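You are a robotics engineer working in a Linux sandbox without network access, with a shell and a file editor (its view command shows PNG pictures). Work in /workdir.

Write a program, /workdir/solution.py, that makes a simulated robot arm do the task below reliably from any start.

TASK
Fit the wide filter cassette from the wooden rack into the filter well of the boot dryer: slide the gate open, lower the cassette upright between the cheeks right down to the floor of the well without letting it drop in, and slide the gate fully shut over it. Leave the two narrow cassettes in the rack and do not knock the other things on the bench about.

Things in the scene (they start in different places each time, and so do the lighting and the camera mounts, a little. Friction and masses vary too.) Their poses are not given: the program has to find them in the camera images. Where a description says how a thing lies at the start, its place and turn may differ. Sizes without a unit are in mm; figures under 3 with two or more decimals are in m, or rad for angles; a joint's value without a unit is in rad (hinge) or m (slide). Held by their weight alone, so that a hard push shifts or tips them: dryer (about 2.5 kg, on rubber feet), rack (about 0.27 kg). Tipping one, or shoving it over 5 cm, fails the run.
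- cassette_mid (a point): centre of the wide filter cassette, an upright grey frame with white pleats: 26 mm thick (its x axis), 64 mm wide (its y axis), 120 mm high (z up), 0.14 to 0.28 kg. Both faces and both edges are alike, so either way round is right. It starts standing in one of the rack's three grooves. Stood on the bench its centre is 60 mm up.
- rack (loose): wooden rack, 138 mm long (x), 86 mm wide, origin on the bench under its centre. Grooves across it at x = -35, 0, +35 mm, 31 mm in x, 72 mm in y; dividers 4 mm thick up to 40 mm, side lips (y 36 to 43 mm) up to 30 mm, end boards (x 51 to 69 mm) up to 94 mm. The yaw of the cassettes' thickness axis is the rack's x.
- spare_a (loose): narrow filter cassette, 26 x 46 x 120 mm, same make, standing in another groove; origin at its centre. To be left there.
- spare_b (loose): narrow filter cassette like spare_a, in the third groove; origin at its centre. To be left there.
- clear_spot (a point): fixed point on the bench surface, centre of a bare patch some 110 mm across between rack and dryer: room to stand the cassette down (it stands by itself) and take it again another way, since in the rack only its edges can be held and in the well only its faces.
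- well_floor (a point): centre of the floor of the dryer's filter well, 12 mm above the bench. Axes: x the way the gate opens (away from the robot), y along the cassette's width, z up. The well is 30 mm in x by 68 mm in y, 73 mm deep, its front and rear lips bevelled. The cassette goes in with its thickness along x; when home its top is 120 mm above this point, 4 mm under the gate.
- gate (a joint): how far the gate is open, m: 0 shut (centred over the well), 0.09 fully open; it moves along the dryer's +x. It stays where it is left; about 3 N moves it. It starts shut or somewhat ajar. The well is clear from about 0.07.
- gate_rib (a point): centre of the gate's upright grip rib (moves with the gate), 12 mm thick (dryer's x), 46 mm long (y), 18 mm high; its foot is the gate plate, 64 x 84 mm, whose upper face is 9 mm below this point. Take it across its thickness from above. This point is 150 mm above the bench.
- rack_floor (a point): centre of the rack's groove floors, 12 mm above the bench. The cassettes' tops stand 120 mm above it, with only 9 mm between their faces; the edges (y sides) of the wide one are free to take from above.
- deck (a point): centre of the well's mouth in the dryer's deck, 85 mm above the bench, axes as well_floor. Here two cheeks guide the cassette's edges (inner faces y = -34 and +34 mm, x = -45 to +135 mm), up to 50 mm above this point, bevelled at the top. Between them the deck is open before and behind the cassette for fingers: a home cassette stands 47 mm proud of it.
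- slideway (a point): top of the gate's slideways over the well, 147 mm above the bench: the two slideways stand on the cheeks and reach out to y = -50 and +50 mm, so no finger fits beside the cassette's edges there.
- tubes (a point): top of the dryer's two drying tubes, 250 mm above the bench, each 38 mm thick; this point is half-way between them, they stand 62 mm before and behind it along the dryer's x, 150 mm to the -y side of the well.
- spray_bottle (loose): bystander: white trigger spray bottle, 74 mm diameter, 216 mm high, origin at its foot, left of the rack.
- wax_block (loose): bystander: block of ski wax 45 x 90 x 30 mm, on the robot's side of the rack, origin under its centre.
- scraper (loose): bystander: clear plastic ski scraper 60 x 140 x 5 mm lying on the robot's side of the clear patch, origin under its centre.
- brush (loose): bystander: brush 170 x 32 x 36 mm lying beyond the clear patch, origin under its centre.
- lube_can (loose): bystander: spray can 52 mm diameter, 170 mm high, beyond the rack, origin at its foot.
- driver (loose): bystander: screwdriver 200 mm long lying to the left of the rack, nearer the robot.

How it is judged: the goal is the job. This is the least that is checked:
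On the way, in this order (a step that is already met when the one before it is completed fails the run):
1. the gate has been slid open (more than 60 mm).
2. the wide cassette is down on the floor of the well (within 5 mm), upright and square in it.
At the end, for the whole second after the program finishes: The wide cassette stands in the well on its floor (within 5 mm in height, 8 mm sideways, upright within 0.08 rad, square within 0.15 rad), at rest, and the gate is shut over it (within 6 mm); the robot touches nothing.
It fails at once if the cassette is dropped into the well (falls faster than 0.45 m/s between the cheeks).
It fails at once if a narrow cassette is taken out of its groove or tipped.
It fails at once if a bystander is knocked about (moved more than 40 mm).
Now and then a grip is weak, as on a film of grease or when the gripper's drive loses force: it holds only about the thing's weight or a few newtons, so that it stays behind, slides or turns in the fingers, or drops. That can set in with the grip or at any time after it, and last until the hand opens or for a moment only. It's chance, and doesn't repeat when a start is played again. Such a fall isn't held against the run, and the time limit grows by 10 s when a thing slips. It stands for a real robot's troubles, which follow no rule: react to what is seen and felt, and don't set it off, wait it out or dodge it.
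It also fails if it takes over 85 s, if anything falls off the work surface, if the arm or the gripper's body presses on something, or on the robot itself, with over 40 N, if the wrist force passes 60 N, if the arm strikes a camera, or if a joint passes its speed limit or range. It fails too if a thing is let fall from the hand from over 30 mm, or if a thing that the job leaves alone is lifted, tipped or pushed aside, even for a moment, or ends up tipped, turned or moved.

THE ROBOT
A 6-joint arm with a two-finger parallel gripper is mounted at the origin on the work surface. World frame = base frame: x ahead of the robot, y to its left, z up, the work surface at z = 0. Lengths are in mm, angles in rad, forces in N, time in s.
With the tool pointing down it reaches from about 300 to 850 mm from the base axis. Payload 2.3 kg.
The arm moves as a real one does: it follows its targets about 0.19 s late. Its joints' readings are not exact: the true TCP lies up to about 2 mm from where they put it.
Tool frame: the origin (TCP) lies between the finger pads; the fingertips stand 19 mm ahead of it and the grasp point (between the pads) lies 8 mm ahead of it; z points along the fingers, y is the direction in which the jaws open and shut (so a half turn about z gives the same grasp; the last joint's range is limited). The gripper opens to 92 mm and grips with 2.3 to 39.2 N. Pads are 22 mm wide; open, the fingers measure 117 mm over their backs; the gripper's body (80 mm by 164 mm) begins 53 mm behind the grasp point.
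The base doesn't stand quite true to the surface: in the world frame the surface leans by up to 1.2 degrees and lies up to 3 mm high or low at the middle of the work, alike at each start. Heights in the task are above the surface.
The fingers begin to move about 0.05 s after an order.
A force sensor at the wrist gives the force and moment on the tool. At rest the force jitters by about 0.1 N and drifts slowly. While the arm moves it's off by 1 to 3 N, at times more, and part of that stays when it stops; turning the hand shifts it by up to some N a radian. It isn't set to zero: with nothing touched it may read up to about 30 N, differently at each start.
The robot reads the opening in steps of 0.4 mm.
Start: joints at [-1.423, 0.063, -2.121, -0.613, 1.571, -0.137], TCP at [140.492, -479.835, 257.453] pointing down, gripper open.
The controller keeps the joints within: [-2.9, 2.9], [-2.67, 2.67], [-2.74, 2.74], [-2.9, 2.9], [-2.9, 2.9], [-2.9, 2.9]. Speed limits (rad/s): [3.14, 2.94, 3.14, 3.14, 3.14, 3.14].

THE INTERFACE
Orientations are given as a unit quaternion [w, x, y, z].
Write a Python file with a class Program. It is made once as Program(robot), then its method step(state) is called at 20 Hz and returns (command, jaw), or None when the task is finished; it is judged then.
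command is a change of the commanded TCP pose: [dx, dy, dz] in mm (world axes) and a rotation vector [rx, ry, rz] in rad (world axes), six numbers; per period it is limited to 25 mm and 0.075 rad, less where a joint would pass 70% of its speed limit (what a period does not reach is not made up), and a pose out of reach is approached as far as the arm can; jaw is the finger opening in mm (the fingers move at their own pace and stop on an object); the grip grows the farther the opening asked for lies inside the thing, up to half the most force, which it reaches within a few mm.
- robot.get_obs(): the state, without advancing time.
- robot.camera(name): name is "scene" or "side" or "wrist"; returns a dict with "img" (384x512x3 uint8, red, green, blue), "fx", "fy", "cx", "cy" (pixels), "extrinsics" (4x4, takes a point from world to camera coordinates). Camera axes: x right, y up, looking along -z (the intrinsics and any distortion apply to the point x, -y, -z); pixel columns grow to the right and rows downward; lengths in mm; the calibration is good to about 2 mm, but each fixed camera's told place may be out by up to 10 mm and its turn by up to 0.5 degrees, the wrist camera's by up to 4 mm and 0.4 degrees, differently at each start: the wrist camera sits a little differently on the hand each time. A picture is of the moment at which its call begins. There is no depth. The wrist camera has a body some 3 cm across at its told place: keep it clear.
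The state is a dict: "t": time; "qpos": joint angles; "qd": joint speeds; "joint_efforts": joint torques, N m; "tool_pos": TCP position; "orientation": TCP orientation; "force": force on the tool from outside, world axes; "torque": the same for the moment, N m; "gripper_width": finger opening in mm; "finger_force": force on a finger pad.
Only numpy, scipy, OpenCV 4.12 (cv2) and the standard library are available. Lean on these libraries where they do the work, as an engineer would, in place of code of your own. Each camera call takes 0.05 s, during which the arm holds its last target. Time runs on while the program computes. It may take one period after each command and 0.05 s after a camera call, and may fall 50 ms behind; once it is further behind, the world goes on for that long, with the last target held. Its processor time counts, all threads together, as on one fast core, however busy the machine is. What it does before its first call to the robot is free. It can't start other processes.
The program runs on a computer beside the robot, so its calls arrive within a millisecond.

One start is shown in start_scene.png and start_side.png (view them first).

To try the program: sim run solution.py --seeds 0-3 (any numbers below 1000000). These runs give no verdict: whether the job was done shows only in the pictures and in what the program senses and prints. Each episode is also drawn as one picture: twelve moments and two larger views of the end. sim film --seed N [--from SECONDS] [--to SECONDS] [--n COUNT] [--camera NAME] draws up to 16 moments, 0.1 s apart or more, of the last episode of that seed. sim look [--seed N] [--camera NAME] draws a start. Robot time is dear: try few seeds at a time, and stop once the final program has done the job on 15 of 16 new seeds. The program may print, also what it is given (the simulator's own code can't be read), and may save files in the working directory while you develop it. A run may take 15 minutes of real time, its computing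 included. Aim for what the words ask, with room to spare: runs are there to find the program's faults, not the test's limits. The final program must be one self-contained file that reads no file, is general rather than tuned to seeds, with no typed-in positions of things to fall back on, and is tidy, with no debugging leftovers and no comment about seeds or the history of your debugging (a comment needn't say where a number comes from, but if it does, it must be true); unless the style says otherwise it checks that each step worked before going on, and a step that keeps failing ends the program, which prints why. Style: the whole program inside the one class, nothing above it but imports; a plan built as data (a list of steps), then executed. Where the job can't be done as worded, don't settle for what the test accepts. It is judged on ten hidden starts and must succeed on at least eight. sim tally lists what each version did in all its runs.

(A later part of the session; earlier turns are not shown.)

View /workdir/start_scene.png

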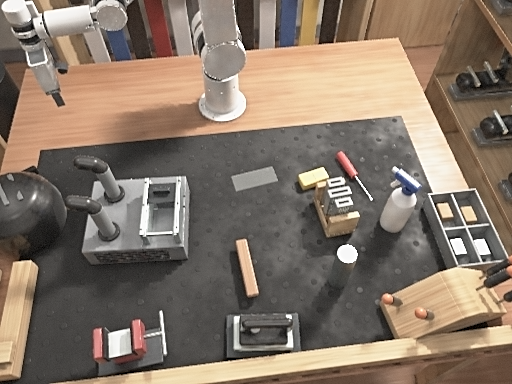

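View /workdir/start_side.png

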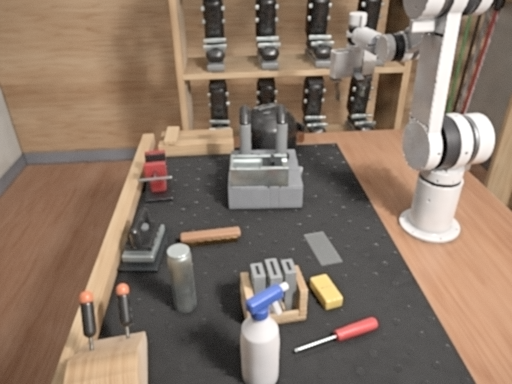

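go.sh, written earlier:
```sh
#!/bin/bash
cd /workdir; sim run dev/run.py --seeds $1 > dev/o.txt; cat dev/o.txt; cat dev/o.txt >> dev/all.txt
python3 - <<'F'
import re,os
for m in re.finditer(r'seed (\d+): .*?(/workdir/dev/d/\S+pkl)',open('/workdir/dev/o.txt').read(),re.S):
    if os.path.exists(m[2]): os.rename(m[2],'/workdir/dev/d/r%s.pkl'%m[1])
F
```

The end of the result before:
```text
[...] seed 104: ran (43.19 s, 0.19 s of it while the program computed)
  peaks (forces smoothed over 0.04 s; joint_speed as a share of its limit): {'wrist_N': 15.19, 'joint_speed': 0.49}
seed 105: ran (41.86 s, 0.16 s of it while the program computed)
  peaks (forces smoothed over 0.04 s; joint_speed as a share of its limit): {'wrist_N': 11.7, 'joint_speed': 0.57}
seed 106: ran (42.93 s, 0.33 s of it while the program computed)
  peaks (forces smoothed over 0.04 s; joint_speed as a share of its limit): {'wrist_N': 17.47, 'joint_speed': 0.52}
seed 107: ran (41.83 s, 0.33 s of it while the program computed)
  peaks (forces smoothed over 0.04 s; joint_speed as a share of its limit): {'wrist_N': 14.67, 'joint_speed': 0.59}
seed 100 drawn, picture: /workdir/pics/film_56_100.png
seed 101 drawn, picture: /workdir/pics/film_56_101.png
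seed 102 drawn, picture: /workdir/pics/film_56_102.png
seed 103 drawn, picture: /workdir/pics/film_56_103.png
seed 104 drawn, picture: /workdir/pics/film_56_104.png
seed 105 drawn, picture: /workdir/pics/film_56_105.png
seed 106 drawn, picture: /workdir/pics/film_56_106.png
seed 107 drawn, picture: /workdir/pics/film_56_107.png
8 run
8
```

```bash
cd /workdir; cat > dev/mont.py <<'E'
import cv2,sys,glob,numpy as np
ims=[]
for s in sys.argv[1:]:
    f=sorted(glob.glob('/workdir/pics/film_*_%s.png'%s),key=lambda f:int(f.split('_')[1]))[-1]; im=cv2.imread(f)
    a=np.hstack([im[740:1020,100:540],cv2.resize(im[780:1080,690:1050],(336,280))]); cv2.putText(a,s,(5,25),0,.8,(0,0,255),2); ims.append(a)
cv2.imwrite('/workdir/dev/t.png',np.vstack([np.hstack(ims[i:i+2]) for i in range(0,len(ims),2)]))
E
python3 dev/mont.py 100 101 102 103 104 105 106 107; sim film --seed 103 --from 16 --to 25 --n 16 --camera wrist; cp $(ls -t pics/part_*_103.png | head -1) dev/t2.png
```

View /workdir/dev/t.png

View /workdir/dev/t2.png

```text
picture: /workdir/pics/part_2_103.png
```

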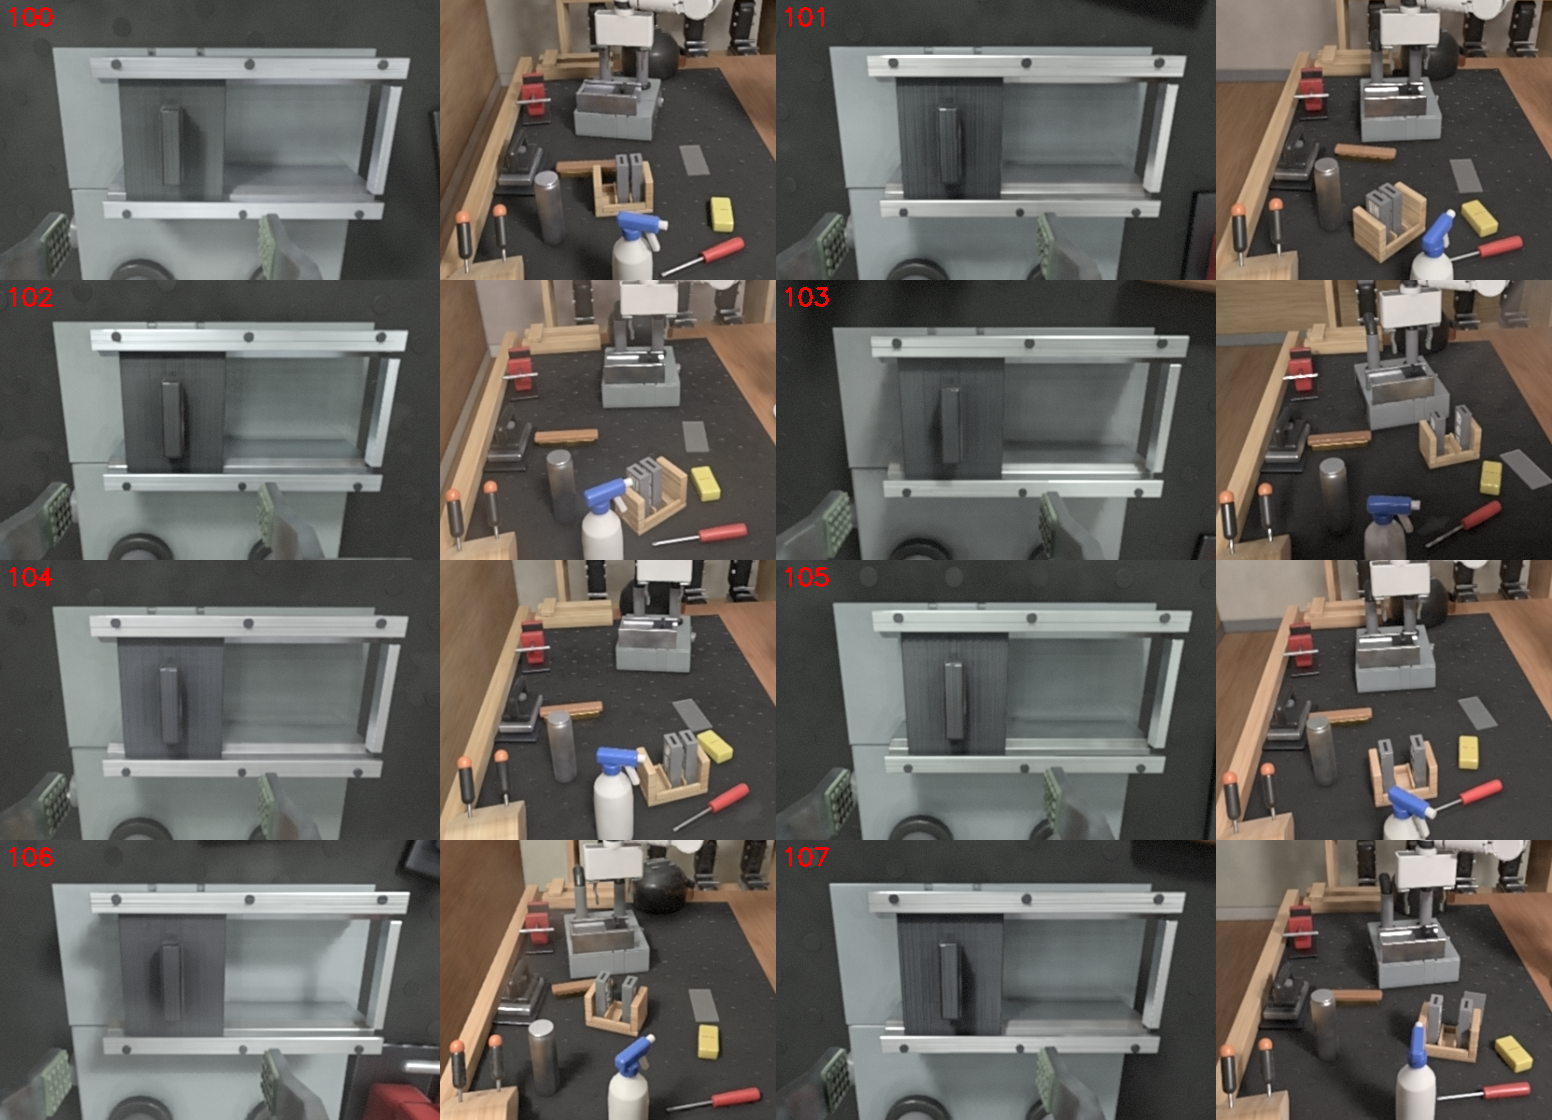

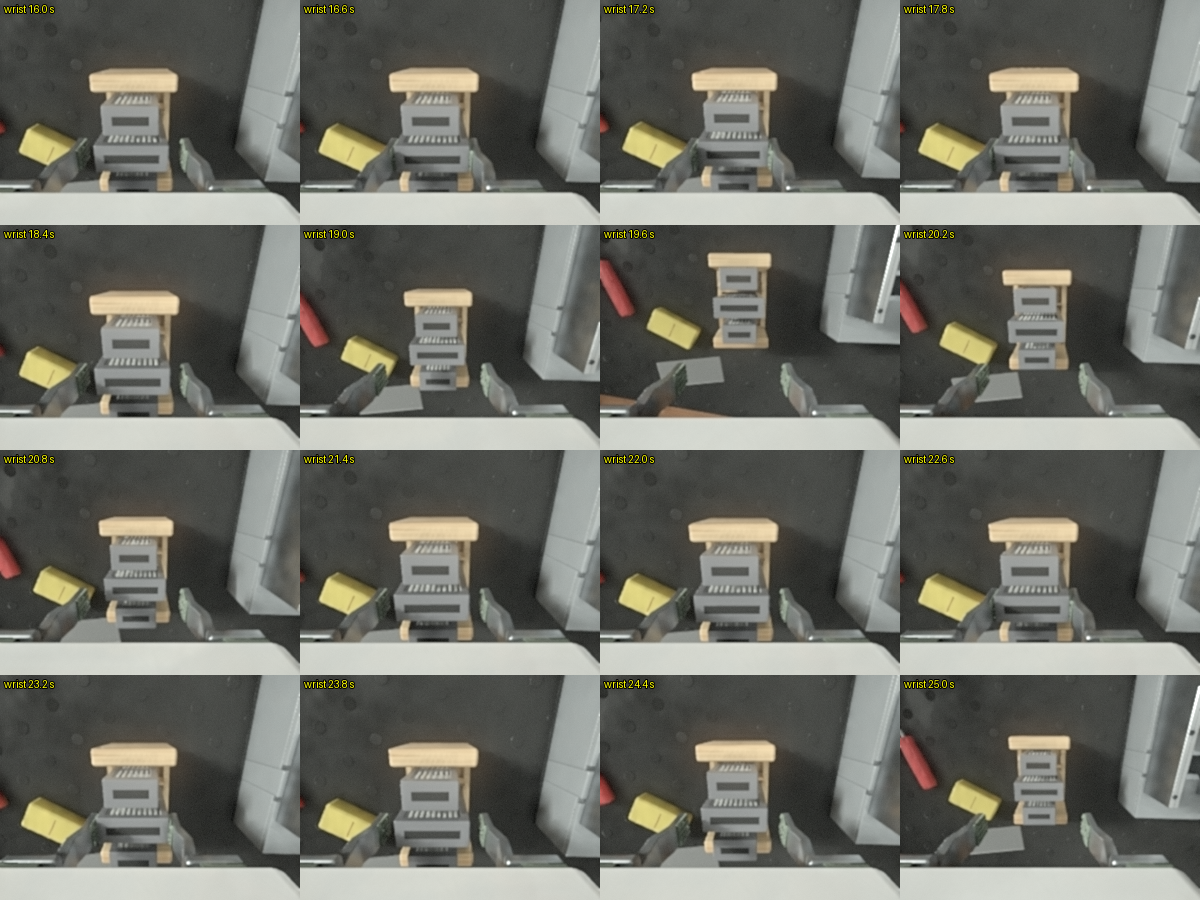

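```bash
cd /workdir/dev; echo None > inject.txt; python3 - <<'E'
s=open('run.py').read()
s=s.replace("    def dump(","""    def see_held_slot(s):
        v=super().see_held_slot(); s.views=getattr(s,'views',[])+[v]; return v
    def slipped(s):
        import cv2
        r=super().slipped(); sc=cv2.matchTemplate(s.outline(s.views[-1]),s.outline(s.held_slot)[12:-12,12:-12],cv2.TM_CCOEFF_NORMED); _,pk,_,pl=cv2.minMaxLoc(sc)
        print('   slp',r,round(pk,2),np.subtract(pl,12)/4,round(s.held_force,1),round(s.state['finger_force'],1)); return r
    def dump(""")
open('run.py','w').write(s)
E
./go.sh 103 | grep -v "dryer \["
```

```text
seed 103: ran (43.88 s, 0.13 s of it while the program computed)
  peaks (forces smoothed over 0.04 s; joint_speed as a share of its limit): {'wrist_N': 10.29, 'joint_speed': 0.51}
  printed:
    /workdir/dev/d/run_1799216421570139689.pkl
      0.1 s  find the dryer and the rack: done
       gate 21.0
      6.3 s  measure the dryer: done
       gate 87.0
     11.4 s  open the gate: done
       tops [(array([38.226,  9.087,  0.042]), 29.8), (array([3.082, 7.622, 0.042]), 47.7), (array([-32.009,   6.079,   0.045]), 29.5)]
       tops [(array([35.008, -0.015, -0.001]), 29.6), (array([-0.016,  0.028, -0.001]), 47.5), (array([-34.991,  -0.012,   0.002]), 29.4)]
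       slp False 1.0 [0. 0.] 19.6 19.6
       slp False 1.0 [0. 0.] 19.6 19.6
     17.6 s  take the cassette from the rack: done
       slp False 0.96 [0. 0.] 19.6 19.6
     23.2 s  stand it on the bench: done
       tops [(array([ 1.223, -0.637, -0.002]), 47.6)]
       slp False 1.0 [0. 0.] 19.6 19.6
       slp False 1.0 [0. 0.] 19.6 19.6
     29.9 s  take it by its faces: done
       slp False 0.99 [0. 0.] 19.6 19.6
     36.8 s  lower it into the well: done
       gate -0.5
     42.4 s  shut the gate: done
seed 103 drawn, picture: /workdir/pics/film_57_103.png
1 run
```

```bash
cd /workdir; sim run solution.py --seeds 108-115 > dev/f2.txt; grep -v "done$\|printed\|drawn" dev/f2.txt; grep -c "shut the gate: done" dev/f2.txt; python3 dev/mont.py 108 109 110 111 112 113 114 115
```

View /workdir/dev/t.png

```text
seed 108: ran (42.87 s, 0.17 s of it while the program computed)
  peaks (forces smoothed over 0.04 s; joint_speed as a share of its limit): {'wrist_N': 13.87, 'joint_speed': 0.55}
seed 109: ran (42.63 s, 0.17 s of it while the program computed)
  peaks (forces smoothed over 0.04 s; joint_speed as a share of its limit): {'wrist_N': 12.19, 'joint_speed': 0.54}
seed 110: ran (41.83 s, 0.17 s of it while the program computed)
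  peaks (forces smoothed over 0.04 s; joint_speed as a share of its limit): {'wrist_N': 12.14, 'joint_speed': 0.59}
seed 111: ran (42.13 s, 0.18 s of it while the program computed)
  peaks (forces smoothed over 0.04 s; joint_speed as a share of its limit): {'wrist_N': 14.28, 'joint_speed': 0.57}
seed 112: ran (41.89 s, 0.14 s of it while the program computed)
  peaks (forces smoothed over 0.04 s; joint_speed as a share of its limit): {'wrist_N': 11.92, 'joint_speed': 0.59}
seed 113: ran (42.74 s, 0.29 s of it while the program computed)
  peaks (forces smoothed over 0.04 s; joint_speed as a share of its limit): {'wrist_N': 12.4, 'joint_speed': 0.6}
seed 114: ran (42.48 s, 0.33 s of it while the program computed)
  peaks (forces smoothed over 0.04 s; joint_speed as a share of its limit): {'wrist_N': 15.83, 'joint_speed': 0.55}
seed 115: ran (48.08 s, 0.33 s of it while the program computed)
  peaks (forces smoothed over 0.04 s; joint_speed as a share of its limit): {'wrist_N': 13.67, 'joint_speed': 0.61}
     19.1 s  take the cassette from the rack: it did not come up with the fingers
8 run
8
```

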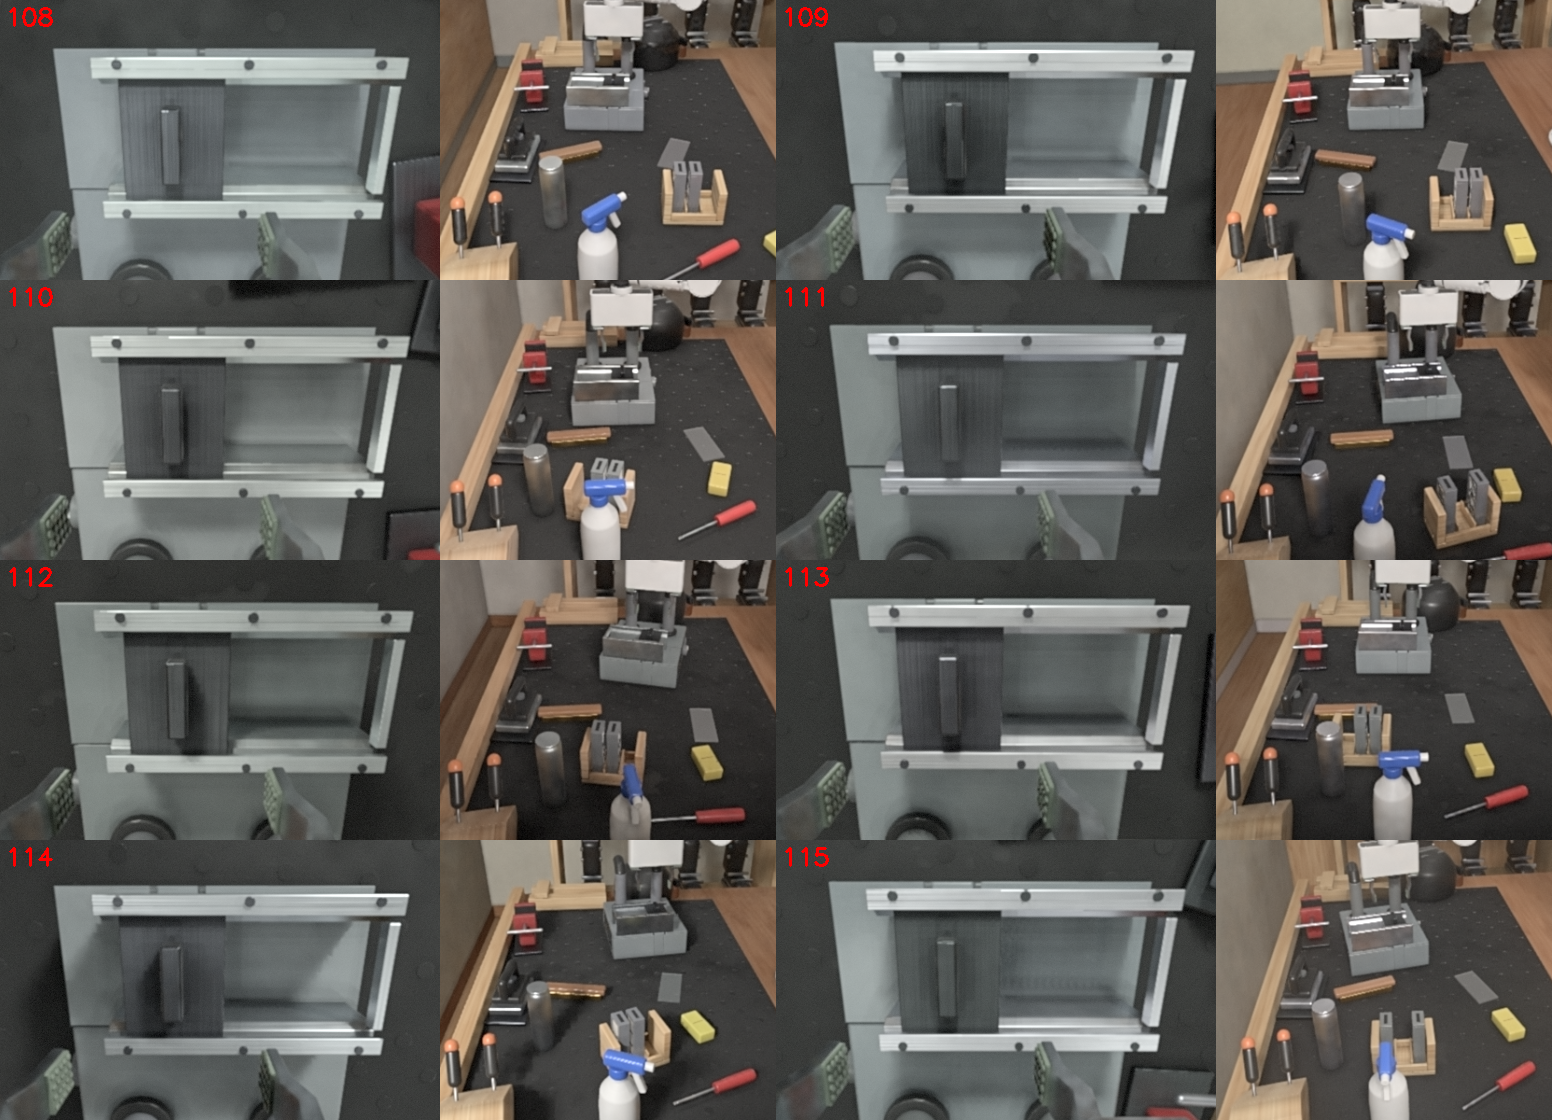

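```bash
cd /workdir; python3 - <<'E'
import cv2,glob,numpy as np,subprocess,re
ims=[]
for s in range(100,116):
    f=sorted(glob.glob('pics/film_*_%d.png'%s),key=lambda f:int(f.split('_')[1]))[0]; im=cv2.imread(f)
    a,b=im[0:225,0:300],im[450:675,900:1200]
    d=cv2.absdiff(a,b).max(2); o=(a*0.6).astype(np.uint8); o[d>35]=(0,0,255)
    o=cv2.resize(o[60:210,20:280],None,fx=1.7,fy=1.7,interpolation=cv2.INTER_NEAREST); cv2.putText(o,str(s),(3,245),0,.6,(0,255,0),2); ims.append(o)
cv2.imwrite('dev/t.png',np.vstack([np.hstack(ims[i:i+4]) for i in range(0,16,4)]))
E
sim tally solution.py | tail -8; grep -n "seed\|dbg\|open(" solution.py
```

View /workdir/dev/t.png

```text
version 2, dev/p1.py: 1 runs, on seeds 2; peak wrist force 1 N, highest fall 0 mm, largest shift of a thing to be left alone 0 mm
version 3, dev/p0.py: 20 runs, on seeds 0-19; peak wrist force 0 N, highest fall 0 mm, largest shift of a thing to be left alone 0 mm
version 4, dev/run.py: 4 runs, on seeds 0-2; peak wrist force 15 N, highest fall 44 mm, largest shift of a thing to be left alone 11 mm
version 5, dev/run.py: 8 runs, on seeds 3-10; peak wrist force 16 N, highest fall 0 mm, largest shift of a thing to be left alone 0 mm
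version 6, dev/run.py: 11 runs, on seeds 11-17; peak wrist force 15 N, highest fall 143 mm, largest shift of a thing to be left alone 12 mm
version 7, dev/run.py: 3 runs, on seeds 14,18-19; peak wrist force 36 N, highest fall 142 mm, largest shift of a thing to be left alone 2 mm
version 8, solution.py as it stands: 16 runs, on seeds 100-115; peak wrist force 18 N, highest fall 0 mm, largest shift of a thing to be left alone 0 mm
version 9, dev/run.py: 1 runs, on seeds 103; peak wrist force 10 N, highest fall 0 mm, largest shift of a thing to be left alone 0 mm
314:    def lay_in_open(self):
```

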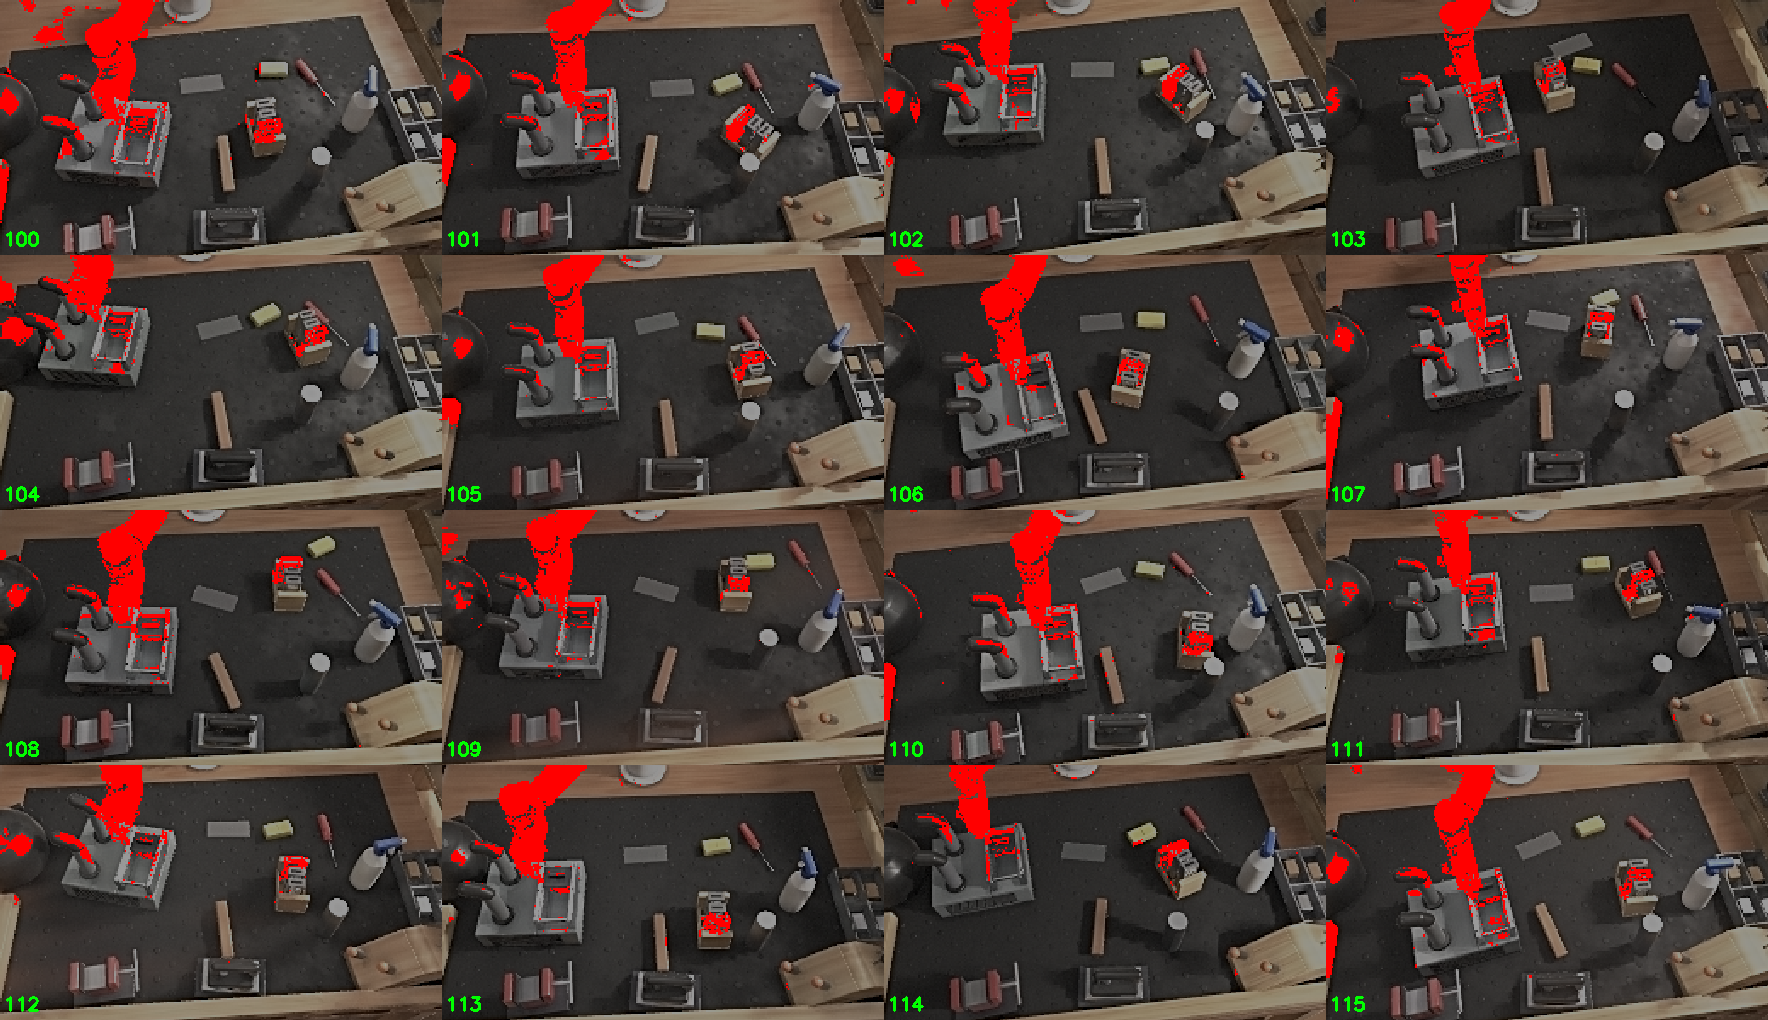

